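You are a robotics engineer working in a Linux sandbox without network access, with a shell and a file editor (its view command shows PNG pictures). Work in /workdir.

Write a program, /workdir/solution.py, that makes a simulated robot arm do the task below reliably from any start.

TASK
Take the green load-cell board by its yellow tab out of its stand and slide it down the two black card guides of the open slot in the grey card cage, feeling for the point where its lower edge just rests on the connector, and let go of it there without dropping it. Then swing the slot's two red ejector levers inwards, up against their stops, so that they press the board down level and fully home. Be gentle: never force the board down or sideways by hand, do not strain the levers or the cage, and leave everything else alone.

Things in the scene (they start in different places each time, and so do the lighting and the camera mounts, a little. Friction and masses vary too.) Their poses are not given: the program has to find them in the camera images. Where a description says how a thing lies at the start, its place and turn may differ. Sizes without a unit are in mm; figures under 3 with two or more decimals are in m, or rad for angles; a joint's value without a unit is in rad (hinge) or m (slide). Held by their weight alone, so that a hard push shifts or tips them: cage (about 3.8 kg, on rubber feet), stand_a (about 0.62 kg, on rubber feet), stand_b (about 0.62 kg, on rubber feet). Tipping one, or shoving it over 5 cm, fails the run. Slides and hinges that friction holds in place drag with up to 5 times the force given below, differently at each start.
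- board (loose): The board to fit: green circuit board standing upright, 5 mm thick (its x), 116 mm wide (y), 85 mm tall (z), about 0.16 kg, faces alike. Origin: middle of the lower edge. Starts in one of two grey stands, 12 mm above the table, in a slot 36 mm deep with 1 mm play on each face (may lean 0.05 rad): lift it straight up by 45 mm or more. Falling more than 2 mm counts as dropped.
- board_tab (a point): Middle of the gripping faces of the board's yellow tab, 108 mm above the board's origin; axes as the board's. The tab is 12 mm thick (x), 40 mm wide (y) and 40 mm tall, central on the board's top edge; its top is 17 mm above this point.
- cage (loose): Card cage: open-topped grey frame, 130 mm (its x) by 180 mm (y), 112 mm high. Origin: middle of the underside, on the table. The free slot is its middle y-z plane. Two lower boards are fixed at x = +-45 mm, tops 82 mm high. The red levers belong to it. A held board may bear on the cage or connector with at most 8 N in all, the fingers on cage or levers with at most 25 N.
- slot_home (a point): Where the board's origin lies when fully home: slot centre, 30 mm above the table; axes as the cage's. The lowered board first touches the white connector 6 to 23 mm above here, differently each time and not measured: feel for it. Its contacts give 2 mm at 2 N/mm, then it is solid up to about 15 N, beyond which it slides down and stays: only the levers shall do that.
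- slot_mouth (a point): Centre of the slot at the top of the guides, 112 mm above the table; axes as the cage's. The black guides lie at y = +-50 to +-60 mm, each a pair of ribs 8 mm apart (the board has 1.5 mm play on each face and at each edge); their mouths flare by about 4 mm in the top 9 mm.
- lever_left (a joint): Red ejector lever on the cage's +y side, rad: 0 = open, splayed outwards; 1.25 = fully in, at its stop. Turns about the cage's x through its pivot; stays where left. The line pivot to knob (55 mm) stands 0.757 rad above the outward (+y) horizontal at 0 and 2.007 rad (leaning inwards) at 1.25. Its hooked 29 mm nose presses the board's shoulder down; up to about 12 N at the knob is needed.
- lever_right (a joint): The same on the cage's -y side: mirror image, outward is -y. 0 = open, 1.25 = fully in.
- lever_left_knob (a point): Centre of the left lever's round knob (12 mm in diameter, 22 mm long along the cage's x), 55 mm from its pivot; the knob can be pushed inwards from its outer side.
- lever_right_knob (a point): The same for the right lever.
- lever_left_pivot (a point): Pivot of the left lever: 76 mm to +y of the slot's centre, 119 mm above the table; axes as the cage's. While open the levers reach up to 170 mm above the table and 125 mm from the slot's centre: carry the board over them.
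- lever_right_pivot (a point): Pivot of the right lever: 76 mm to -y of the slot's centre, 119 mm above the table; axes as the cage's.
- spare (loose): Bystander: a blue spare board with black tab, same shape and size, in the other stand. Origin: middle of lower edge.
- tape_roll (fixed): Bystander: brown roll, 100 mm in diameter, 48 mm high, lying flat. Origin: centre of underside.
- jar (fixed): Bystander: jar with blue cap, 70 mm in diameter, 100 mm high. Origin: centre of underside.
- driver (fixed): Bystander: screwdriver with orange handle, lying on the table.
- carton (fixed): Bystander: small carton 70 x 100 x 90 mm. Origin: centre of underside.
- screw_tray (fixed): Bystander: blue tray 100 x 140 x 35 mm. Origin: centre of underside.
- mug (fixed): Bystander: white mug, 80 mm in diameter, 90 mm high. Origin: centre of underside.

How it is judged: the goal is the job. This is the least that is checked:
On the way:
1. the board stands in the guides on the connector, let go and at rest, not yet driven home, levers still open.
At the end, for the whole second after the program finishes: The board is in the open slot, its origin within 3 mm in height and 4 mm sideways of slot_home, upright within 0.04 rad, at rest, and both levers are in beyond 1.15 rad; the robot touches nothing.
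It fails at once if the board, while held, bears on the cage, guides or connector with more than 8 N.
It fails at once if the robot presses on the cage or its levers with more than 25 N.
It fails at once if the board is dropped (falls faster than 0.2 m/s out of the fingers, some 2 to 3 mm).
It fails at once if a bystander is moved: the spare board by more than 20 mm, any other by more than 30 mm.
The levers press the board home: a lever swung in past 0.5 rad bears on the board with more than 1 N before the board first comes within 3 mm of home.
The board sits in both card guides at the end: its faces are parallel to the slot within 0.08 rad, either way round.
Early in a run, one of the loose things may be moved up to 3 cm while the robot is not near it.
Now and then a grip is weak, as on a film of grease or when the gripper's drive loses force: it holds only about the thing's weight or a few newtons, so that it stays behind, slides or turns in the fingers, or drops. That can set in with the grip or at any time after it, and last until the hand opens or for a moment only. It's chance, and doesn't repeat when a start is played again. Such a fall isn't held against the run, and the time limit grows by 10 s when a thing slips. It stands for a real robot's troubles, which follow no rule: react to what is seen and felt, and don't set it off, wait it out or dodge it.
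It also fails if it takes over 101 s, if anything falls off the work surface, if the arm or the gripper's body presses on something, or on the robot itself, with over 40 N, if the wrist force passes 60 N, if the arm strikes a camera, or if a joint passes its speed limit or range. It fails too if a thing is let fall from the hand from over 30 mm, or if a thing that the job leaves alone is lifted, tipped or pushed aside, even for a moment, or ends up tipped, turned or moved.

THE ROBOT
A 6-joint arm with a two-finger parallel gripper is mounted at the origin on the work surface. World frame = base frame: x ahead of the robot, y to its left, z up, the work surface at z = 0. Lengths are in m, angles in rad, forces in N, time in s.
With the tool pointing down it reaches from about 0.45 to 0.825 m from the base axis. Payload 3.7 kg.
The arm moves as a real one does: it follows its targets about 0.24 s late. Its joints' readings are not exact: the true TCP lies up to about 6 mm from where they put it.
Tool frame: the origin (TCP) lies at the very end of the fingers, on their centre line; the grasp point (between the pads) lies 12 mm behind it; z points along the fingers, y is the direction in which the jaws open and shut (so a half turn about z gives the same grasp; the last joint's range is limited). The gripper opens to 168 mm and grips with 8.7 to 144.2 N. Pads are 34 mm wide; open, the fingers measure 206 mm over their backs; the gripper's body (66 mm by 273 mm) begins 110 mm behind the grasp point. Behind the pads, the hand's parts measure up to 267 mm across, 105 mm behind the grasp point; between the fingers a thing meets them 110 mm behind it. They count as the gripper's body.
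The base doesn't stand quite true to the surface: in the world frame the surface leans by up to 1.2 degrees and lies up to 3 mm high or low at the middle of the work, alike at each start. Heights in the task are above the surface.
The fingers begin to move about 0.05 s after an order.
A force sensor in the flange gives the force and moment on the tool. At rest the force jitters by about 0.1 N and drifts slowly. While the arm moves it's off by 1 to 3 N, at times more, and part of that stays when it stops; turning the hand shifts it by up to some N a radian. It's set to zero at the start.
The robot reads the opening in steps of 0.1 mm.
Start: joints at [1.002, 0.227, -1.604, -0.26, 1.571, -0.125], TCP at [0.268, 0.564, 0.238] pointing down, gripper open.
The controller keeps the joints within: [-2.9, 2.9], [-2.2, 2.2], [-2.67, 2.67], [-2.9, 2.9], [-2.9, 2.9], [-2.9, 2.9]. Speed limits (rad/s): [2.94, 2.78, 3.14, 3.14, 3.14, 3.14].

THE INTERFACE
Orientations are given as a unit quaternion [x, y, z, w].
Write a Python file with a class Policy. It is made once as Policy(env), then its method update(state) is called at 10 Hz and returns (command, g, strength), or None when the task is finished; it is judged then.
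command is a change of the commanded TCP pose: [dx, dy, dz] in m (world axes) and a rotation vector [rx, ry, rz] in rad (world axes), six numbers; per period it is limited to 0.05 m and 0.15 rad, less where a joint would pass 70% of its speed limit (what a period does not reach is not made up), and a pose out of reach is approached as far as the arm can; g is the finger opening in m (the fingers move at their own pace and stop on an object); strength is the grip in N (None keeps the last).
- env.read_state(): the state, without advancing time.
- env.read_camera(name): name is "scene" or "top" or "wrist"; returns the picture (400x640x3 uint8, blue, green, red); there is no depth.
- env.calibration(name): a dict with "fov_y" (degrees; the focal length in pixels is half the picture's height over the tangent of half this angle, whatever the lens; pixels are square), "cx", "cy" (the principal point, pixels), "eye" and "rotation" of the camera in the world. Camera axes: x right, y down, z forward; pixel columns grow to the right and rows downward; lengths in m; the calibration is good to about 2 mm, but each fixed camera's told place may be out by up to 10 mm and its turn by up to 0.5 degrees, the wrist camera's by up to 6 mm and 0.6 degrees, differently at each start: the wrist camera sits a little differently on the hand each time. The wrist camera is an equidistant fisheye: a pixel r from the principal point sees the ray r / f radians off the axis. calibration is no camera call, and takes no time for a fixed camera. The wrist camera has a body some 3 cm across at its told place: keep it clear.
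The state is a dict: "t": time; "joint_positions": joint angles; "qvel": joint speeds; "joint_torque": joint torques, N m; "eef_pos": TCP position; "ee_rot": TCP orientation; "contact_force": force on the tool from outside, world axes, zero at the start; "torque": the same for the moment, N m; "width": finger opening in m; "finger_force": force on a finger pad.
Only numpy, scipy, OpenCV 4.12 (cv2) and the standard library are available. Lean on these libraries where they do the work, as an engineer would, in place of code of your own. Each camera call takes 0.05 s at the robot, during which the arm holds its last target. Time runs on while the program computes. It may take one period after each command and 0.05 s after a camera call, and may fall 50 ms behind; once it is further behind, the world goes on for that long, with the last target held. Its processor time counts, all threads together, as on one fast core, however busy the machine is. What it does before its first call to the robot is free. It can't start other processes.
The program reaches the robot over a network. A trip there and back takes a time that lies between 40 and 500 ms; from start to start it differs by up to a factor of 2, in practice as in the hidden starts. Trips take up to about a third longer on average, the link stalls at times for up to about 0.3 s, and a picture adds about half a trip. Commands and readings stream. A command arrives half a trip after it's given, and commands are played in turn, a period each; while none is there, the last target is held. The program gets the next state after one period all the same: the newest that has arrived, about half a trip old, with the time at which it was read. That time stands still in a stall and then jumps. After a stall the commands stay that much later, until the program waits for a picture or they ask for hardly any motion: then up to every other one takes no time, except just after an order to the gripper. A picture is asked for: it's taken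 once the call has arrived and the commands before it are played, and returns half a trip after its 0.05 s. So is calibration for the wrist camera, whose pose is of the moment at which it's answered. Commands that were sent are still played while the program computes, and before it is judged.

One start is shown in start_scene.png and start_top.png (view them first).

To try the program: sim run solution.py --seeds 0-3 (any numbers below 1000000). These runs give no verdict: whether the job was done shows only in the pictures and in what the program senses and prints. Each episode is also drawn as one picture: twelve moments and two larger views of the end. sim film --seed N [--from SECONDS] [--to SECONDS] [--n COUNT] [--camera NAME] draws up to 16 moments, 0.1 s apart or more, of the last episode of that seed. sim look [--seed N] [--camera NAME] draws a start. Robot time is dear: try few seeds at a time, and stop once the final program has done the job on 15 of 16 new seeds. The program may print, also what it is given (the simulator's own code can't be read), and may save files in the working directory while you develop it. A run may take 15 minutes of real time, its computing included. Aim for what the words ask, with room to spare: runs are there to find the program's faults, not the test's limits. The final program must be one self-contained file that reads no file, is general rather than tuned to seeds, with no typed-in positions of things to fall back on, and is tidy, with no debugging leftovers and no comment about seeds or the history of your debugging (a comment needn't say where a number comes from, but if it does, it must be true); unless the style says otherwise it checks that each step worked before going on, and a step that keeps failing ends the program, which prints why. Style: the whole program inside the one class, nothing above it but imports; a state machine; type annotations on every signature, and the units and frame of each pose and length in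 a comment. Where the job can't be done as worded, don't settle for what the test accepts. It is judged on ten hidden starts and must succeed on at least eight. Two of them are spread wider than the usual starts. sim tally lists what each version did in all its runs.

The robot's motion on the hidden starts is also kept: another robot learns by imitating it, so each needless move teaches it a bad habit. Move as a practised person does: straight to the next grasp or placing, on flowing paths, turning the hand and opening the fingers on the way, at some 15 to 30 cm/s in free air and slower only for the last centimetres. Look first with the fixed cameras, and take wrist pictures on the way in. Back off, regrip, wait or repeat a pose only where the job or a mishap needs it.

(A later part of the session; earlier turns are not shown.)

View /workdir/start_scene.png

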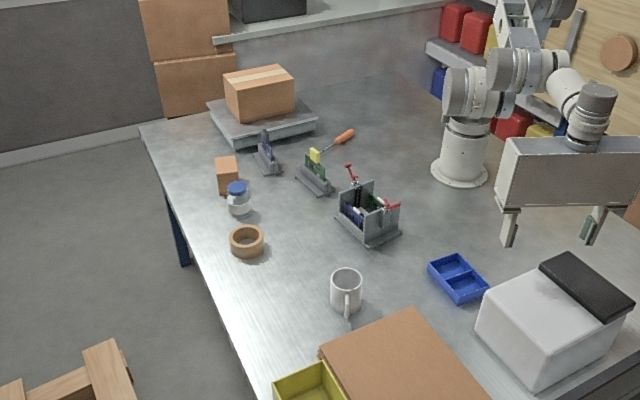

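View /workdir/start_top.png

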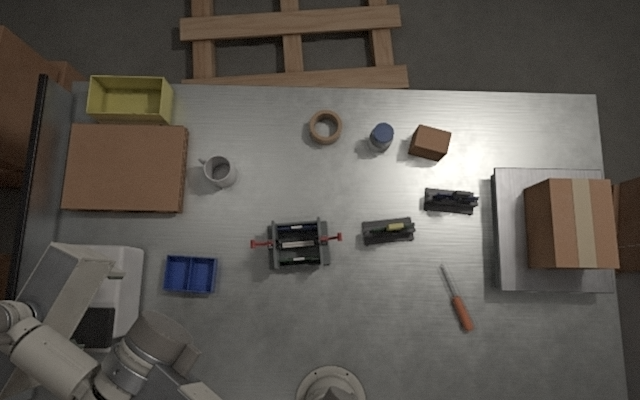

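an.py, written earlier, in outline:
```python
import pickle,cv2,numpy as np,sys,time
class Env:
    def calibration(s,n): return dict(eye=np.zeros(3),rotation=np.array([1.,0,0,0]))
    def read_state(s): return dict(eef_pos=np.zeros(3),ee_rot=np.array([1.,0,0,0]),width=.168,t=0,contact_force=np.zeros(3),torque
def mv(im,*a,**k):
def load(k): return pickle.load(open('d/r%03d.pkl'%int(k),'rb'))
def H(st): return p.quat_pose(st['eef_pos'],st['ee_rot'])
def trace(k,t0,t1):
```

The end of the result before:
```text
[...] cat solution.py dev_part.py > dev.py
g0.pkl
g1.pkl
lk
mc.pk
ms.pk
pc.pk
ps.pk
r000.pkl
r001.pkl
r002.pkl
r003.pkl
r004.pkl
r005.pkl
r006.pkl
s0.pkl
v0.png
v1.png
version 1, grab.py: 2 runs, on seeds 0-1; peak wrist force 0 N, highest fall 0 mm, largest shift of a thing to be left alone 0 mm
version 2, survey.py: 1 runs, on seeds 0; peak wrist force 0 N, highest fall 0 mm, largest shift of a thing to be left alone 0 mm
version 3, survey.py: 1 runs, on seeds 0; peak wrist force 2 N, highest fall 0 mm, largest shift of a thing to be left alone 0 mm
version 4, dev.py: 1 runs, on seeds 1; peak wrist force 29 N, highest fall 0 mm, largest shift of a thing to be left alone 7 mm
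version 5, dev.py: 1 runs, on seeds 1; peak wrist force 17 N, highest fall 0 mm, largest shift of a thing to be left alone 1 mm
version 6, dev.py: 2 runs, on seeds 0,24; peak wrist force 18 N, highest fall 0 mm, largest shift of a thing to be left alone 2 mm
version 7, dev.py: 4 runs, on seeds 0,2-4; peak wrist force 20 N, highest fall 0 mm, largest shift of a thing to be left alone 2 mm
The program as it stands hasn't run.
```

```bash
cd /workdir && sed -n 650,686p solution.py; sed -n 898,1000p solution.py; sed -n '/def draw/,/if __name__/p' vt.py
```

```bash
cd /workdir && python3 sm.py 3 4 5 6; python3 an.py 5
```

```text
        """Bundles edge rows, view-blocking boxes (mm) and (colour, points) marks.

        The model is turned about `centre` (mm) when fitted. `give` is how far
        each edge point moves (m per m) with the shape's one unknown length.
        """
        return SimpleNamespace(
            edges=edges, solids=np.reshape(solids, (-1, 2, 3)) / 1000,
            marks={name: np.vstack([p for colour, p in marks if colour == name]) for name, _ in marks},
            centre=np.array(centre) / 1000,
            give=np.zeros((len(edges), 3)) if give is None else give)

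    def cage_model(self) -> SimpleNamespace:
        """The cage with open levers; the connector's height is its unknown."""
        connector = self.box((-7, 7), (-46, 46), (12, 44))
        edges, solids = [], [connector]
        marks = [("white", self.line((0, -44, 44), (0, 44, 44), 8))]
        for side in (1, -1):
            wall = self.box((-64.5, 64.5), (60 * side, 67 * side), (10, 112))
            handle = self.box((42 * side, 48 * side), (-15, 15), (80, 82))
            rim = self.box_edges(wall, crease=True)
            edges += [rim[(rim[:, 2] > 0.1115) & (abs(rim[:, 0]) > 0.016)],
                      self.box_edges(handle)]
            solids += [wall, handle,
                       self.box((43 * side, 47 * side), (-58, 58), (12, 80)),
                       self.box((-13, 13), (50 * side, 60 * side), (12, 112)),
                       self.box((-4, 4), (62 * side, 90 * side), (130, 152))]
            marks += [("white", self.line((45 * side, -15, 82), (45 * side, 15, 82), 3)),
                      ("red", self.line((-11, 116 * side, 157), (11, 116 * side, 157), 3)),
                      ("red", self.line((0, 70 * side, 145), (0, 110 * side, 151), 8))]
        top = self.box_edges(connector, crease=True)
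        edges = np.vstack(edges + [top[top[:, 2] > 0.0435]])
        give = np.outer(edges[:, 2] < 0.05, (0, 0, 1))
        return self.model(edges, solids, marks, (0, 0, 112), give)

    def lever_model(self, side: int, angle: float) -> SimpleNamespace:
        """The knob of the lever on the +y (1) or -y (-1) side at `angle` (rad); cage frame."""
        pivot = 1000 * np.array(self.PIVOT) * (side, 1)  # mm, y and z
                rows.append(np.c_[np.sum(rates * normal, axis=2).T, *self.find_edges(view, at, normal, reach)])
            rates, offset, weight = np.split(np.vstack(rows), [7, 8], axis=1)
            noise, step = 0.35 * reach, np.zeros(7)  # pixels; m and rad
            for _ in range(6):
                miss = offset - rates @ step[:, None]
                trust = weight / noise / np.sqrt(1 + (1.5 * miss / noise) ** 2)
                step = np.linalg.lstsq(np.vstack([rates * trust, np.diag(1 / doubt)]),
                                       np.r_[np.ravel(offset * trust), -change / doubt])[0]
            change += step
            match = np.mean((abs(miss) < 0.6) & (weight > 0.1))
        return SimpleNamespace(pose=self.nudged(model, pose, change), length=change[6], match=match)

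    def patches(self, view: SimpleNamespace, colour: str, height: float) -> list[np.ndarray]:
        """Small patches of a colour within the arm's reach, strongest first.

        Each is an array of world points (m), taken to lie at `height` (m).
        """
        level = view.colours[colour]
        _, labels, stats, _ = cv2.connectedComponentsWithStats(np.uint8(level > 0.3))
        area, eye = stats[:, cv2.CC_STAT_AREA], view.camera[:3, 3]
        strength = np.bincount(labels.ravel(), level.ravel() ** 2)
        patches = []
        for label in np.argsort(-strength)[:40]:
            if 15 <= area[label] <= 600:
                at = (np.argwhere(labels == label)[:, ::-1] - view.middle) / view.focal
                rays = np.c_[at, np.ones(len(at))] @ view.camera[:3, :3].T
                points = eye + rays * (height - eye[2]) / rays[:, 2:]
                if points[:, 0].mean() > 0.15 and np.hypot(*points.mean(0)[:2]) < 0.9:
                    patches.append(points)
        return patches

    def find(self, view: SimpleNamespace, model: SimpleNamespace,
             guesses: list[np.ndarray], least_match: float) -> Optional[np.ndarray]:
        """The world pose, near one of the guessed world poses, that fits a fixed view."""
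        sights = [(view, model)]
        for guess in guesses:
            near = self.search(sights, guess, (0.02, 0.02, 0, 0, 0, 0.35))
            found = self.fit(sights, near, (0.003, 0.003, 0.003, 1e-4, 1e-4, 0.03, 0.004))
            if found.match > least_match:
                return self.on_table(self.apply(found.pose, model.centre), found.pose[:3, 1])
        return None

    def find_cage(self, view: SimpleNamespace, least_match: float) -> Optional[np.ndarray]:
        """World pose of the cage, which lies between two red levers."""
        levers = [patch.mean(0) for patch in self.patches(view, "red", 0.148)[:6]]
        guesses = [self.on_table((a + b) / 2, a - b) for a, b in combinations(levers, 2)
                   if 0.16 < np.linalg.norm(a - b) < 0.25]
        return self.find(view, self.cage_shape, guesses[:4], least_match)

    def find_stand(self, view: SimpleNamespace, least_match: float) -> Optional[np.ndarray]:
        """World pose of the stand that holds the board with the yellow tab."""
        guesses = []
        for patch in self.patches(view, "yellow", 0.122)[:2]:
            along = np.linalg.svd(patch - patch.mean(0), full_matrices=False)[2][0]
            guess = self.on_table(patch.mean(0), along)
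            guesses += [guess @ self.pose((0, 0, 0), (0, 0, yaw)) for yaw in (0, 0.6, -0.6)]
        return self.find(view, self.stand_shape, guesses, least_match)
def draw(p,v,items,size=(200,200),s=3,c=None):
    A=[p.outline(v,m,T,l) for m,T,l in items]
    c0=np.clip(((A[0][1].mean(0) if c is None else np.array(c))-np.array(size)/2).astype(int),0,np.array([640,400])-size)
    im=cv2.resize(v.picture[c0[1]:c0[1]+size[1],c0[0]:c0[0]+size[0]],None,fx=s,fy=s,interpolation=cv2.INTER_CUBIC)
    for i,at,n in A:
        if len(at)==0: continue
        o,w=p.find_edges(v,at,n,1.5)
        for q,oo,ww in zip(at,o,w): cv2.circle(im,tuple((((q-c0)+.5)*s-.5).round().astype(int)),1,(0,255,0) if abs(oo)<.6 and ww>.1 else (255,0,255),-1)
    return im
def sheet(ims,n,f='d/v0.png'):
    ims=ims+[ims[0]*0]*(-len(ims)%n);cv2.imwrite(f,np.vstack([np.hstack(ims[i:i+n]) for i in range(0,len(ims),n)]))
if __name__=='__main__':
```

```text
== run 3
 lower: endz 41.0 maxFz 2.9 preFz -0.86..1.21 side x -0.13..0.02 y -1.94..0.03 held [ 0.21 -0.16 92.37] [-0.93 -0.96  0.06] cage n [  7.97  -1.32 999.97] [491.58 204.51   3.58]
 lever +1 stop 76.8 z 166.0 peak 19.7 [ 0.57 18.57  6.54] 132:9/-4 122:10/-2 112:10/-0 104:11/4 96:15/9 88:14/7 80:13/8
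 lever -1 stop 72.0 z 165.8 peak 19.5 [ -4.19 -15.32  11.38] 132:10/-0 122:14/10 112:6/-5 104:8/2 96:8/5 88:7/2 80:6/4
 fits c0:0.95 s0:0.62 h2:0.71 s2:0.33 s2:0.68 b3:0.78 c3:0.26 c3:0.88 b4:0.63 b4:0.72 c4:0.82 b5:0.87 c6:0.80 h6:0.69 h6:0.56 b6:0.70
 cage moved [  0.36  -0.23 110.92] hand [-2.56  1.25 -1.22]
== run 4
 lower: endz 50.1 maxFz 2.6 preFz -0.82..1.08 side x -0.12..-0.04 y -0.02..0.05 held [ 1.36 -0.05 93.01] [-2.71  8.14 -0.26] cage n [ -3.74  -2.22 999.99] [528.3  239.21   2.5 ]
 lever +1 stop 77.4 z 165.2 peak 20.3 [ 1.01 19.27  6.35] 132:7/-6 122:8/-4 112:10/-2 104:15/5 96:14/8 88:14/7 80:13/7
 lever -1 stop 72.4 z 164.9 peak 14.6 [ -4.08 -11.3    8.28] 132:6/-2 122:7/1 112:8/5 104:6/4 96:5/2 88:5/3 80:4/2
 fits c0:0.99 s0:0.62 h2:0.81 s2:0.53 s2:0.65 b3:0.84 c3:0.53 c3:0.87 b4:0.76 c4:0.91 b5:0.83 c6:0.83 h6:0.94 h6:0.62 b6:0.64
 cage moved [  0.14   0.18 111.82] hand [-3.52  1.02  1.36]
== run 5
 lower: endz 120.6 maxFz 1.3 preFz -0.33..1.09 side x -0.10..0.09 y -0.39..0.57 held [ 4.65 -0.41 87.12] [ 4.23 25.69 -2.44] cage n [  9.23   0.4  999.96] [575.37  68.51   3.34]
 fits c0:0.95 s0:0.64 h2:0.85 s2:0.58 s2:0.60 b3:0.69 b3:0.75 c3:0.25 c3:0.90 b4:0.73 b4:0.85 c4:0.90 b5:0.74 b5:0.82 c5:0.84 b6:0.79 c6:0.85 b7:0.84 c7:0.90 b8:0.93 c8:0.85
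 cage moved [  0.04  -0.09 111.71] hand [ 1.14 -0.17 -1.76]
== run 6
 lower: endz 39.8 maxFz 3.2 preFz -0.58..0.66 side x -0.09..0.03 y -0.01..0.11 held [ 0.42  0.26 91.67] [0.25 6.09 1.57] cage n [  8.86   2.72 999.96] [563.88 108.68   1.96]
 lever +1 stop 77.1 z 164.5 peak 16.1 [ 0.52 15.01  5.84] 132:6/-5 122:6/-4 112:7/-3 104:7/1 96:11/3 88:12/8 80:12/6
 lever -1 stop 62.8 z 188.8 peak 19.9 [-10.14 -14.5    9.02] 132:6/-6 122:11/0 112:14/9 104:9/-3 96:11/9 88:9/7 80:9/6
 fits c0:0.93 s0:0.79 h2:0.84 s2:0.36 s2:0.81 b3:0.67 b3:0.68 c3:0.17 c3:0.91 b4:0.84 c4:0.86 b5:0.57 c6:0.82 h6:0.88 h6:0.81 b6:0.76
 cage moved [  0.72  -0.02 112.33] hand [ 1.78 -0.23  5.32]
0 cage_ [554.7   77.75   2.03] [ 10.     0.   999.95] d [-0.34 -0.42  0.08] [ 0.    0.   -3.93] len 3.5 match 0.95
0 stand [ 572.4  -251.98    1.88] [ 10.     0.   999.95] d [0.79 0.95 0.1 ] [ 0.   -0.    6.21] len -4.3 match 0.64
2 hand [ 1.14 -0.17 -1.76] [ -3.15  -2.69 999.99] d [-0.12 -0.09  0.82] [ 2.7  -3.14 -0.31] len 0.0 match 0.85
2 stand [ 569.77 -255.13   -4.2 ] [ 11.75  10.53 999.88] d [-0.89 -3.97 -6.01] [-10.17  -3.24 -21.2 ] len -0.1 match 0.58
2 stand [ 569.83 -255.4    -5.24] [ 10.8   9.3 999.9] d [ 0.84 -1.64 -3.96] [-8.6  -3.62 -1.89] len -0.1 match 0.60
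3 board [557.16  79.89 202.39] [ 11.94 -10.51 999.87] d [0.24 2.52 1.18] [9.44 1.51 0.43] len 0.0 match 0.69
3 board [556.56  80.5  207.54] [ 12.02  -2.4  999.92] d [-0.37 -0.22  1.41] [-8.32  1.99  0.75] len 0.0 match 0.75
3 cage_ [552.88  78.83   1.76] [ 12.75  -0.07 999.92] d [-1.76  1.17 -0.21] [ 0.2   2.74 -6.48] len -1.2 match 0.25
3 cage_ [574.93  67.82   1.94] [  9.24  -0.13 999.96] d [ 0.63 -0.13 -1.96] [ 0.1  -0.77  1.42] len 0.0 match 0.90
4 board [576.14  68.68 122.15] [ 10.71  -4.61 999.93] d [-0.19  0.4   0.61] [3.35 1.62 1.02] len 0.0 match 0.73
4 board [575.62  70.96 125.41] [ 12.33 -17.46 999.77] d [-0.81 -0.14  4.33] [-12.1    2.76   1.97] len 0.0 match 0.85
4 cage_ [575.37  68.51   3.34] [  9.23   0.4  999.96] d [0.45 0.68 1.4 ] [-0.53  0.02 -1.66] len -0.5 match 0.90
5 board [576.23  68.01 116.56] [  9.83   4.9  999.94] d [-0.06 -0.64 -0.26] [-5.72  0.57  0.66] len 0.0 match 0.74
5 board [576.48  66.81 114.1 ] [ 10.51   9.15 999.9 ] d [-0.17 -2.34  1.09] [-22.62   1.41   1.05] len 0.0 match 0.82
5 cage_ [575.71  68.65   3.41] [  7.1   -0.91 999.97] d [0.34 0.12 0.07] [ 1.23 -2.18  0.28] len 0.8 match 0.84
6 board [576.78  66.93 126.83] [  6.15   4.75 999.97] d [ 0.15 -0.52 -0.06] [-6.91 -0.94  0.5 ] len 0.0 match 0.79
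6 cage_ [575.57  68.53   3.4 ] [  7.63   0.1  999.97] d [-0.14 -0.11 -0.01] [-0.99  0.57  2.58] len -0.8 match 0.85
7 board [576.56  69.5  127.46] [  6.78   2.35 999.97] d [ 0.09 -0.35  0.04] [-3.46 -0.91  0.36] len 0.0 match 0.84
7 cage_ [575.74  68.39   2.83] [  6.75  -0.03 999.98] d [ 0.17 -0.15 -0.57] [ 0.09 -0.88 -4.44] len -0.7 match 0.90
8 board [576.84  66.11 126.8 ] [  5.02  -0.71 999.99] d [ 0.21 -0.07 -0.02] [-0.76 -1.93 -0.24] len 0.0 match 0.93
8 cage_ [575.83  68.28   3.05] [  5.41   1.71 999.98] d [ 0.09 -0.11  0.22] [-1.78 -1.28  1.45] len 0.2 match 0.85
```

```bash
cd /workdir && cat > z1.py <<'E'
from an import *
ims=[]
for k,i in [(3,3),(3,4),(4,3),(4,4),(5,3),(5,4),(6,3),(6,4)]:
    P,L,F=load(k);q=P[i]
    ims.append(cv2.resize(q['im'][90:290,308:388],None,fx=5,fy=5,interpolation=cv2.INTER_CUBIC))
    print(q['mount'][:3,3]*1e3,q['mount'][:3,2],q['c']['cx'],q['c']['fov_y'])
sheet(ims[:4],4);sheet(ims[4:],4,'d/v1.png')
E
python3 z1.py
```

View /workdir/d/v0.png

View /workdir/d/v1.png

```text
[  89.12  -22.86 -219.17] [-0.26  0.    0.97] 324.7015678986572 65.70646984690485
[  89.12  -22.86 -219.17] [-0.26  0.    0.97] 324.7015678986572 65.70646984690485
[  89.79  -22.12 -221.92] [-0.26 -0.    0.97] 324.7015678986572 65.70646984690485
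[  89.79  -22.12 -221.92] [-0.26 -0.    0.97] 324.7015678986572 65.70646984690485
[  84.98  -21.05 -218.8 ] [-0.25  0.    0.97] 324.7015678986572 65.70646984690485
[  84.98  -21.05 -218.8 ] [-0.25  0.    0.97] 324.7015678986572 65.70646984690485
[  84.67  -20.58 -225.82] [-0.26 -0.    0.97] 324.7015678986572 65.70646984690485
[  84.67  -20.58 -225.82] [-0.26 -0.    0.97] 324.7015678986572 65.70646984690485
```

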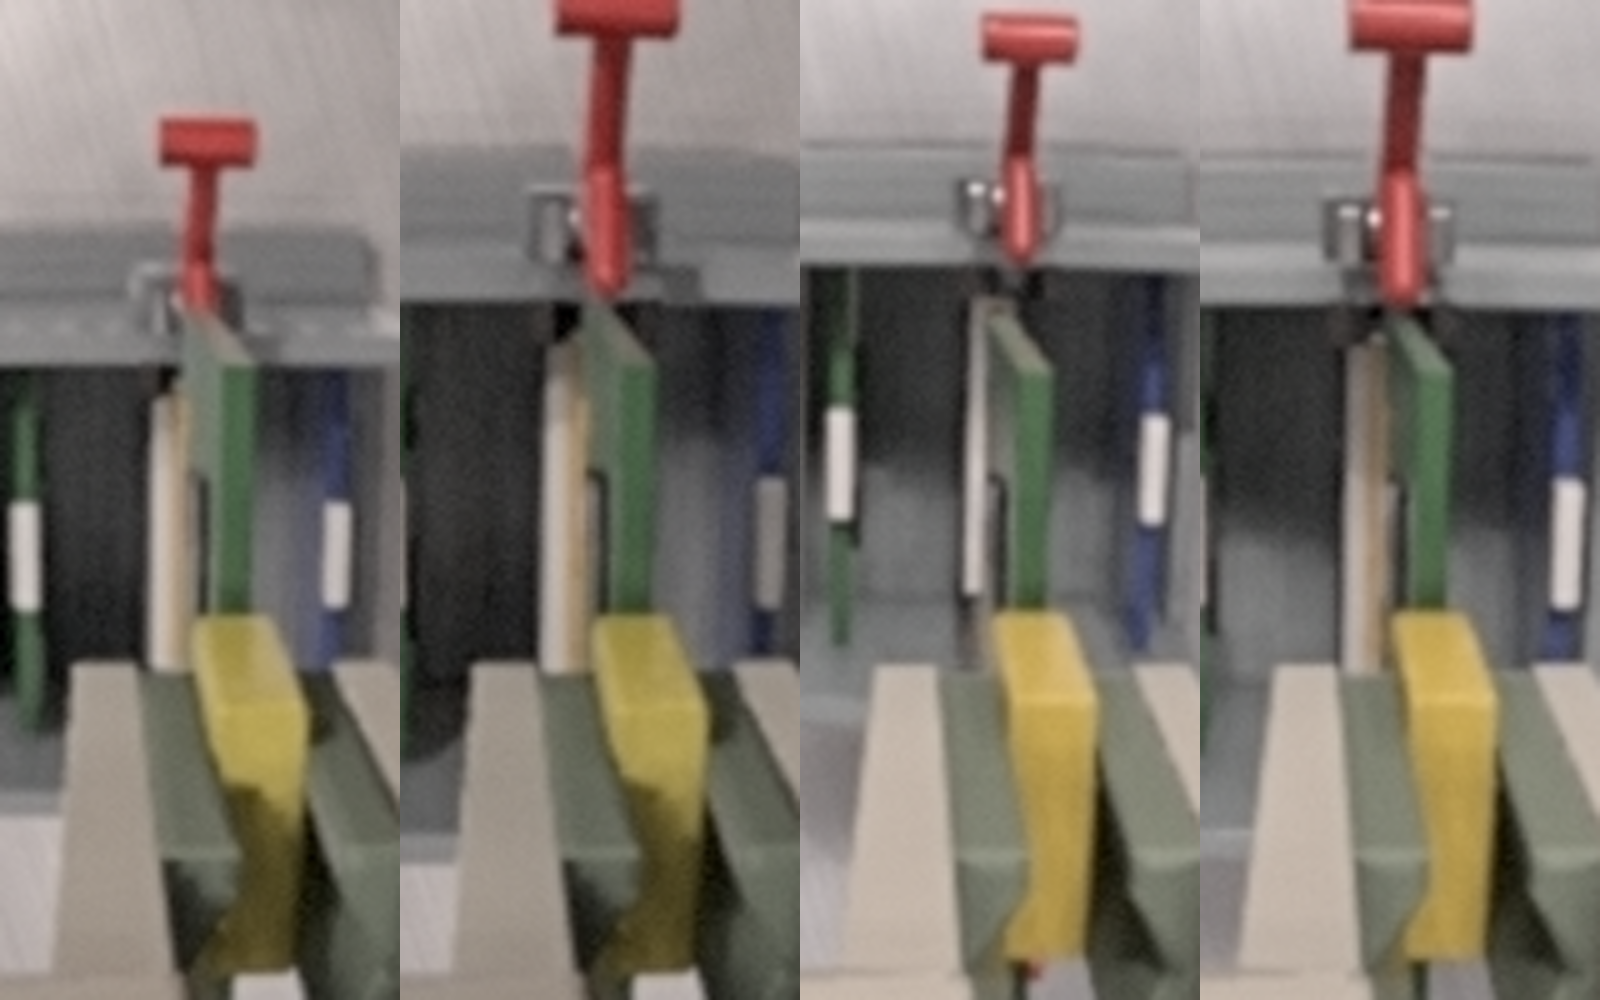

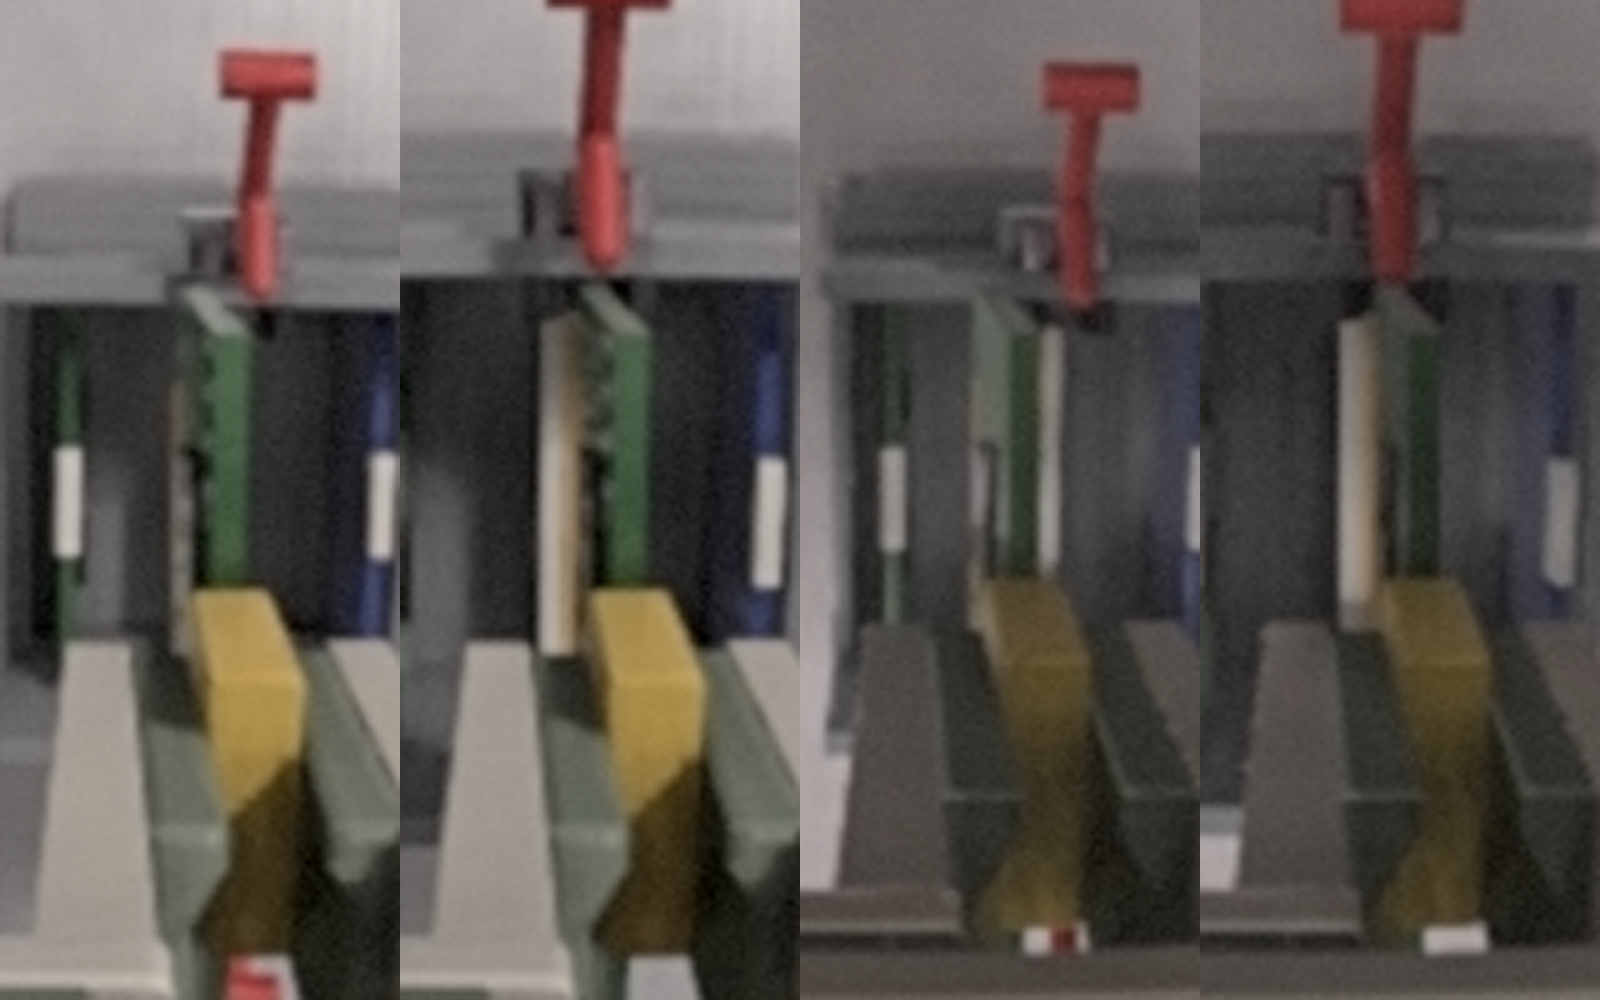

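```bash
cd /workdir && python3 an.py 5 13 40 | grep lower | awk 'NR%2==0' | cut -c1-170 | head -70; python3 an.py 3 13 22 | grep lower | awk 'NR%2==0'| cut -c1-170|head -30
```

```bash
cd /workdir && for k in 3 4 6; do python3 an.py $k | grep -v "^[056]"; echo; done; python3 - <<'E'
from an import *
ims=[]
for k in (3,4,5,6):
    P,L,F=load(k);q=P[2];f=max([f for f in F if f['pic']==2 and f['name']=='stand_shape'],key=lambda f:f['match'])
    v=p.make_view(q['im'],q['c'],f['camera'],True);v.blockers=[(p.hand_model(q['st']['width']),H(q['st']))]
    ims.append(draw(p,v,[(p.stand_shape,f['pose'],f['length'])],(100,200),4,(345,170)))
sheet(ims,4,'d/v1.png')
E
```

View /workdir/d/v1.png

```text
13.87 lower tcp [  0.01  -2.41 205.87] lead [-0.28 -0.37 -1.16] bz 118.7 F [ 0.07  0.18 -0.11] T [ 5.14  0.67 -0.12] w 11.9 33.3
14.07 lower tcp [  0.02  -2.45 205.78] lead [-0.29 -0.33 -1.57] bz 118.6 F [-0.18  0.36  0.06] T [5.97 0.6  0.34] w 11.9 33.3
14.28 lower tcp [ -0.04  -2.43 205.29] lead [-0.23 -0.35 -1.58] bz 118.1 F [ 0.08  0.44 -0.13] T [5.4  0.31 0.2 ] w 11.9 33.3
14.47 lower tcp [ -0.01  -2.42 204.86] lead [-0.26 -0.36 -1.65] bz 117.7 F [ 0.19  0.   -0.04] T [ 6.27  1.06 -1.65] w 11.9 33.3
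14.68 lower tcp [ -0.02  -2.43 204.35] lead [-0.25 -0.35 -1.64] bz 117.1 F [-0.37  0.09 -0.19] T [ 6.07  1.64 -0.23] w 11.9 33.3
14.87 lower tcp [  0.01  -2.42 203.89] lead [-0.28 -0.36 -1.68] bz 116.7 F [-0.45 -0.04 -0.11] T [4.87 1.89 0.17] w 11.9 33.3
15.07 lower tcp [ -0.01  -2.4  203.37] lead [-0.26 -0.37 -1.66] bz 116.2 F [-0.48 -0.09 -0.26] T [5.19 2.35 0.13] w 11.9 33.3
15.28 lower tcp [ -0.02  -2.43 202.83] lead [-0.25 -0.35 -1.62] bz 115.6 F [-0.43  0.03  0.06] T [5.77 0.77 0.44] w 11.9 33.3
15.47 lower tcp [ -0.03  -2.42 202.36] lead [-0.24 -0.36 -1.65] bz 115.2 F [-0.03  0.08 -0.06] T [ 6.18  1.16 -0.82] w 11.9 33.3
15.68 lower tcp [ -0.02  -2.41 201.84] lead [-0.25 -0.37 -1.63] bz 114.6 F [0.32 0.08 0.1 ] T [5.51 0.67 0.4 ] w 11.9 33.3
15.87 lower tcp [ -0.03  -2.42 201.36] lead [-0.24 -0.36 -1.65] bz 114.2 F [ 0.36 -0.08  0.03] T [4.98 1.44 0.08] w 11.9 33.3
16.07 lower tcp [ -0.01  -2.41 200.86] lead [-0.26 -0.36 -1.65] bz 113.6 F [ 0.14 -0.07 -0.33] T [ 5.93  0.54 -0.3 ] w 11.9 33.3
16.27 lower tcp [ -0.03  -2.42 200.33] lead [-0.24 -0.36 -1.62] bz 113.1 F [ 0.21 -0.23  0.34] T [4.96 0.12 0.2 ] w 11.9 33.3
16.48 lower tcp [ -0.02  -2.43 199.85] lead [-0.25 -0.35 -1.64] bz 112.6 F [ 0.01 -0.19  0.57] T [ 6.01  1.51 -0.55] w 11.9 33.3
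16.68 lower tcp [ -0.01  -2.42 199.37] lead [-0.26 -0.36 -1.66] bz 112.2 F [-0.27 -0.27  0.11] T [5.9  1.9  0.16] w 11.9 33.3
16.88 lower tcp [ -0.03  -2.41 198.84] lead [-0.24 -0.37 -1.63] bz 111.6 F [-0.17 -0.   -0.29] T [ 5.69  1.59 -0.7 ] w 11.9 33.3
17.07 lower tcp [ -0.04  -2.41 198.35] lead [-0.23 -0.37 -1.64] bz 111.1 F [-0.24  0.21  0.2 ] T [6.4  2.1  0.39] w 11.9 33.3
17.27 lower tcp [ -0.01  -2.43 197.89] lead [-0.26 -0.35 -1.68] bz 110.7 F [ 0.19  0.06 -0.09] T [6.07 1.77 1.12] w 11.9 33.3
17.48 lower tcp [ -0.02  -2.42 197.33] lead [-0.25 -0.36 -1.62] bz 110.1 F [0.03 0.18 0.25] T [6.65 0.98 0.16] w 11.9 33.3
17.68 lower tcp [ -0.03  -2.41 196.83] lead [-0.24 -0.37 -1.62] bz 109.6 F [ 0.14 -0.08  0.43] T [ 6.13  2.37 -0.32] w 11.9 33.3
17.88 lower tcp [ -0.02  -2.42 196.34] lead [-0.25 -0.36 -1.63] bz 109.1 F [0.16 0.38 0.25] T [5.52 0.84 0.18] w 11.9 33.3
18.06 lower tcp [ -0.01  -2.43 195.9 ] lead [-0.26 -0.35 -1.68] bz 108.7 F [0.01 0.19 0.13] T [6.25 1.88 0.25] w 11.9 33.3
18.27 lower tcp [  0.02  -2.41 195.41] lead [-0.29 -0.37  5.  ] bz 108.2 F [0.3  0.12 1.27] T [ 7.61  5.4  -1.58] w 11.9 33.3
18.48 lower tcp [  0.04  -2.43 194.96] lead [-0.31 -0.35  5.45] bz 107.8 F [0.59 0.06 0.91] T [ 8.41 -1.04 -0.28] w 11.9 33.3
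18.67 lower tcp [ -0.85  -2.37 196.27] lead [ 0.58 -0.41  4.14] bz 109.1 F [-0.34  0.93 -0.66] T [13.91  3.82  0.52] w 11.9 33.3
20.22 lower tcp [  0.12  -3.47 205.83] lead [-0.25 -0.36 -0.87] bz 118.4 F [0.02 0.36 0.3 ] T [-2.84 -3.07  0.89] w 11.9 33.3
20.42 lower tcp [  0.12  -3.47 205.88] lead [-0.25 -0.36 -1.42] bz 118.4 F [0.04 0.21 0.06] T [-5.93 -1.06  0.58] w 11.9 33.3
20.62 lower tcp [  0.1   -3.45 205.85] lead [-0.24 -0.37 -1.89] bz 118.4 F [-0.04  0.4   0.16] T [-5.69 -0.42  0.98] w 11.9 33.3
20.82 lower tcp [  0.54  -3.46 206.05] lead [-0.67 -0.37 -2.59] bz 118.6 F [-0.26  0.36  0.42] T [-5.06 -0.98  0.85] w 11.9 33.3
21.02 lower tcp [  0.28  -3.45 205.17] lead [-0.41 -0.38  5.53] bz 117.7 F [-0.05  0.47  0.49] T [-7.74  0.92 -0.47] w 11.9 33.3
21.23 lower tcp [ -0.31  -3.45 204.47] lead [ 0.18 -0.38  6.24] bz 117.0 F [-0.04  0.24  0.21] T [-10.7    0.35   0.74] w 11.9 33.3
22.86 lower tcp [  0.1   -1.47 206.26] lead [-0.3  -0.05 -1.  ] bz 118.8 F [ 0.01 -0.24  0.52] T [-12.73  -1.35  -0.87] w 11.9 33.3
23.06 lower tcp [  0.1   -1.24 206.23] lead [-0.31 -0.28  5.02] bz 118.7 F [ 0.09 -0.1   0.77] T [-12.81  -1.38  -0.92] w 11.9 33.3
23.24 lower tcp [ -0.25  -1.17 205.94] lead [ 0.05 -0.35  5.3 ] bz 118.4 F [0.14 0.13 0.08] T [-12.89  -3.24  -0.66] w 11.9 33.3
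24.98 lower tcp [  0.04  -4.44 206.29] lead [-0.27 -0.63 -1.09] bz 118.8 F [-0.07  0.79  0.45] T [18.87 -0.16  0.04] w 11.9 33.3
25.18 lower tcp [  0.05  -4.57 206.09] lead [-0.27 -0.49  5.09] bz 118.6 F [0.19 0.84 1.09] T [19.38  0.15 -0.49] w 11.9 33.3
25.38 lower tcp [ -0.46  -4.6  205.9 ] lead [ 0.24 -0.46  5.28] bz 118.4 F [ 0.51  0.65 -0.11] T [15.48 -2.77  0.94] w 11.9 33.3
27.11 lower tcp [  0.02  -0.14 206.26] lead [-0.28 -0.19  5.  ] bz 118.8 F [ 0.24 -0.68  0.91] T [-11.08  -2.44   0.12] w 11.9 33.3
27.31 lower tcp [  0.03  -0.04 206.14] lead [-0.3  -0.29  5.13] bz 118.7 F [-0.01 -0.82  0.88] T [-12.28  -1.41   0.93] w 11.9 33.3
27.51 lower tcp [ -0.56   0.01 208.03] lead [ 0.3  -0.34  3.23] bz 120.6 F [-0.12 -0.19  0.19] T [-13.1   -1.8    0.66] w 11.9 33.3
13.18 lower tcp [  0.18  -0.34 207.31] lead [-0.13 -0.44 -1.69] bz 114.9 F [-0.09  0.24  0.26] T [-1.44 -0.54  1.04] w 11.9 24.9
13.38 lower tcp [  0.17  -0.34 206.81] lead [-0.12 -0.45 -1.7 ] bz 114.4 F [-0.12 -0.    0.1 ] T [-1.48  1.57  1.07] w 11.9 24.9
13.59 lower tcp [  0.19  -0.34 206.28] lead [-0.14 -0.45 -1.66] bz 113.9 F [-0.41 -0.05  0.06] T [-0.97  2.17  0.89] w 11.9 24.9
13.78 lower tcp [  0.16  -0.34 205.77] lead [-0.11 -0.45 -1.65] bz 113.4 F [-0.3   0.04  0.25] T [-2.18  1.39  1.07] w 11.9 24.9
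13.98 lower tcp [  0.16  -0.33 205.28] lead [-0.11 -0.45 -1.66] bz 112.9 F [-0.61 -0.05  0.59] T [-0.16  2.48  0.61] w 11.9 24.9
14.18 lower tcp [  0.2   -0.36 204.81] lead [-0.15 -0.43 -1.7 ] bz 112.4 F [-0.51  0.08  0.38] T [-1.78  2.35  0.47] w 11.9 24.9
14.39 lower tcp [  0.18  -0.35 204.29] lead [-0.13 -0.43 -1.67] bz 111.9 F [-0.55 -0.05  0.21] T [-1.45  2.75  0.22] w 11.9 24.9
14.59 lower tcp [  0.18  -0.35 203.79] lead [-0.13 -0.44 -1.68] bz 111.4 F [-0.5   0.01 -0.03] T [-2.48  2.08  1.25] w 11.9 24.9
14.78 lower tcp [  0.17  -0.35 203.3 ] lead [-0.12 -0.44 -1.69] bz 110.9 F [-0.54 -0.08  0.19] T [-1.58  2.11  0.55] w 11.9 24.9
14.99 lower tcp [  0.19  -0.34 202.8 ] lead [-0.14 -0.44 -1.68] bz 110.4 F [-0.26 -0.04  0.08] T [-2.17  1.63  0.63] w 11.9 24.9
15.18 lower tcp [  0.19  -0.36 202.29] lead [-0.14 -0.42 -1.68] bz 109.9 F [-0.67 -0.08  0.2 ] T [-2.81  2.68  0.74] w 11.9 24.9
15.37 lower tcp [  0.19  -0.37 201.83] lead [-0.14 -0.41 -1.77] bz 109.5 F [-0.48 -0.28 -0.  ] T [-2.61  1.41  0.95] w 11.9 24.9
15.59 lower tcp [  0.2   -0.36 201.3 ] lead [-0.15 -0.43 -1.84] bz 108.9 F [-0.43 -0.58  0.23] T [-2.32  1.23  1.62] w 11.9 24.9
15.78 lower tcp [  0.2   -0.37 200.78] lead [-0.15 -0.41 -2.45] bz 108.4 F [-0.22  0.   -0.2 ] T [-1.41  0.93  0.95] w 11.9 24.9
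15.98 lower tcp [  0.2   -0.35 200.18] lead [-0.15 -0.44 -4.39] bz 107.8 F [-0.36  0.3  -0.  ] T [-0.47  1.6   0.6 ] w 11.9 24.9
16.18 lower tcp [  0.25  -0.31 199.23] lead [-0.2  -0.47 -9.15] bz 106.9 F [-0.53 -0.28  0.98] T [-2.15  4.49  0.27] w 11.9 24.9
16.38 lower tcp [  0.18  -0.4  196.87] lead [ -0.13  -0.48 -14.79] bz 104.5 F [-0.91 -1.97  0.67] T [-56.67   2.81   0.73] w 11.9 24.9
16.59 lower tcp [  0.25  -0.38 191.81] lead [ -0.2   -0.62 -17.73] bz 99.4 F [-0.49 -1.98  0.2 ] T [-65.12   0.37  -0.31] w 11.9 24.9
16.77 lower tcp [  0.21  -0.43 185.69] lead [ -0.16  -0.65 -19.61] bz 93.3 F [-0.67 -1.28  0.44] T [-48.62   0.11   1.24] w 11.9 24.9
16.98 lower tcp [  0.18  -0.48 177.82] lead [ -0.13  -0.67 -19.74] bz 85.4 F [ 0.12 -0.99  0.61] T [-36.43   1.03   0.97] w 11.9 24.9
17.18 lower tcp [  0.15  -0.5  169.9 ] lead [ -0.1   -0.69 -16.78] bz 77.5 F [-0.86 -0.5   0.09] T [-23.57   1.01   1.73] w 11.9 24.9
17.38 lower tcp [  0.16  -0.6  162.  ] lead [ -0.11  -0.6  -11.3 ] bz 69.6 F [ 0.04 -0.7  -0.46] T [-6.01 -0.75  0.96] w 11.9 24.9
17.58 lower tcp [  0.05  -0.69 155.74] lead [ 0.   -0.5  -6.24] bz 63.4 F [-0.51 -0.04 -0.86] T [-3.06  0.58  1.08] w 11.9 24.9
17.78 lower tcp [  0.19  -0.69 152.52] lead [-0.14 -0.51 -3.65] bz 60.2 F [-0.83  0.05 -0.04] T [-0.89  2.5   0.45] w 11.9 24.9
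17.98 lower tcp [  0.2   -0.65 150.82] lead [-0.15 -0.55 -2.55] bz 58.5 F [-0.75  0.19  0.04] T [-0.91  0.49  0.56] w 11.9 24.9
18.19 lower tcp [  0.19  -0.68 149.82] lead [-0.14 -0.52 -2.15] bz 57.5 F [-0.38 -0.18  0.13] T [-0.28  0.6  -0.29] w 11.9 24.9
18.38 lower tcp [  0.18  -0.68 149.14] lead [-0.13 -0.51 -2.07] bz 56.8 F [0.04 0.28 0.31] T [-1.43  0.88  0.34] w 11.9 24.9
18.58 lower tcp [  0.16  -0.7  148.49] lead [-0.11 -0.5  -2.03] bz 56.1 F [-0.1  -0.16  0.46] T [-1.43  0.28  0.11] w 11.9 24.9
18.78 lower tcp [  0.15  -0.7  147.87] lead [-0.1  -0.49 -2.01] bz 55.5 F [-0.39  0.11  0.31] T [-1.06  1.52  0.7 ] w 11.9 24.9
18.98 lower tcp [  0.17  -0.71 147.28] lead [-0.12 -0.49 -2.01] bz 54.9 F [ 0.05 -0.3  -0.06] T [-2.32  0.07  0.61] w 11.9 24.9
```

```text
2 hand [-2.56  1.25 -1.22] [ -1.03  -3.9  999.99] d [-0.09  0.01 -0.06] [ 3.9  -1.02 -1.74] len 0.0 match 0.71
2 stand [492.77 -96.41  -1.32] [  8.64   1.43 999.96] d [-0.19 -2.27 -3.89] [-1.87 -0.64 -9.93] len -3.7 match 0.33
2 stand [ 490.84 -104.09   -0.29] [  4.03  12.77 999.91] d [-0.65 -1.34 -1.34] [-14.09   0.05  -6.49] len 1.1 match 0.68
3 board [494.46 228.03 201.81] [  9.77  -0.04 999.95] d [-0.05  0.22  0.02] [-0.78 -0.26  0.07] len 0.0 match 0.78
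3 cage_ [491.81 233.19   4.81] [  8.77   0.36 999.96] d [-1.95  5.05  2.23] [ 0.   -1.28 26.14] len 1.6 match 0.26
3 cage_ [490.96 203.66   2.46] [  9.46  -0.05 999.96] d [-0.18  0.3   3.16] [ 0.21 -0.5  -0.99] len 1.5 match 0.88
4 board [492.37 204.12 122.06] [  8.01  -0.86 999.97] d [-0.1  -0.08 -0.12] [-0.18 -0.67 -0.13] len 0.0 match 0.63
4 board [493.28 205.99 120.3 ] [  0.76 -27.73 999.62] d [ 0.07 -2.09  0.45] [-18.95   0.2   -1.25] len 0.0 match 0.72
4 cage_ [491.58 204.51   3.58] [  7.97  -1.32 999.97] d [0.34 0.99 1.12] [ 1.65 -1.05 -3.54] len 1.2 match 0.82

2 hand [-3.52  1.02  1.36] [  -1.64    0.83 1000.  ] d [-0.07  0.02  0.29] [-0.84 -1.63 -2.11] len 0.0 match 0.81
2 stand [ 483.47 -309.73    4.43] [  8.85   1.7  999.96] d [-3.06 -3.17  1.76] [-1.31 -1.58 -8.77] len -0.6 match 0.53
2 stand [ 481.83 -315.39    1.76] [ 11.37   6.99 999.91] d [ 0.18 -1.29 -2.62] [-7.09 -0.71 10.98] len -0.4 match 0.65
3 board [519.68 238.26 200.74] [  7.17  -2.97 999.97] d [ 0.    0.8  -0.92] [ 2.4  -1.87 -0.2 ] len 0.0 match 0.84
3 cage_ [521.35 240.03   2.6 ] [  8.57   1.02 999.96] d [3.74 3.13 0.32] [-0.64 -1.64 -6.43] len 2.6 match 0.53
3 cage_ [527.71 238.63   2.78] [  5.32  -0.16 999.99] d [ 0.82 -0.13 -2.59] [ 1.34 -4.49 -1.68] len 4.0 match 0.87
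4 board [528.94 239.88 122.72] [  2.18  -6.81 999.97] d [-0.05  0.77  0.11] [ 5.74 -0.84  0.45] len 0.0 match 0.76
4 cage_ [528.3  239.21   2.5 ] [ -3.74  -2.22 999.99] d [ 0.42  0.71 -0.28] [ 4.26 -8.25  2.59] len 3.5 match 0.91

2 hand [ 1.78 -0.23  5.32] [ -2.1   -2.97 999.99] d [-0.09  0.04  1.43] [ 2.99 -2.07  0.18] len 0.0 match 0.84
2 stand [ 607.39 -131.15    0.84] [  9.74   7.02 999.93] d [ 3.04 -5.3  -0.58] [ -6.77  -1.87 -15.8 ] len -4.4 match 0.36
2 stand [ 612.   -137.78   -0.02] [  9.49  14.78 999.85] d [ 0.43 -1.87 -1.78] [-14.27  -3.88   2.44] len 0.0 match 0.81
3 board [543.46 126.24 201.79] [  9.52  -3.49 999.95] d [0.47 0.35 0.53] [ 2.49  0.36 -1.51] len 0.0 match 0.67
3 board [544.29 129.93 201.74] [  1.93 -35.99 999.35] d [0.1  0.82 2.28] [ 1.18  1.33 -1.15] len 0.0 match 0.68
3 cage_ [540.35 126.02   1.75] [  9.9   -0.1  999.95] d [-0.02 -0.67 -0.35] [ 0.12 -0.07 -0.62] len -0.0 match 0.17
3 cage_ [563.4  108.35   2.79] [ 10.99   1.1  999.94] d [ 0.23 -0.31 -0.65] [-1.32  0.67  0.48] len 0.1 match 0.91
4 board [565.11 109.56 122.65] [  8.91  -3.55 999.95] d [-0.21  0.52 -0.03] [ 3.6  -0.11 -0.05] len 0.0 match 0.84
4 cage_ [563.88 108.68   1.96] [  8.86   2.72 999.96] d [ 0.38  0.44 -0.82] [-1.01 -2.48 -2.59] len 1.5 match 0.86
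```

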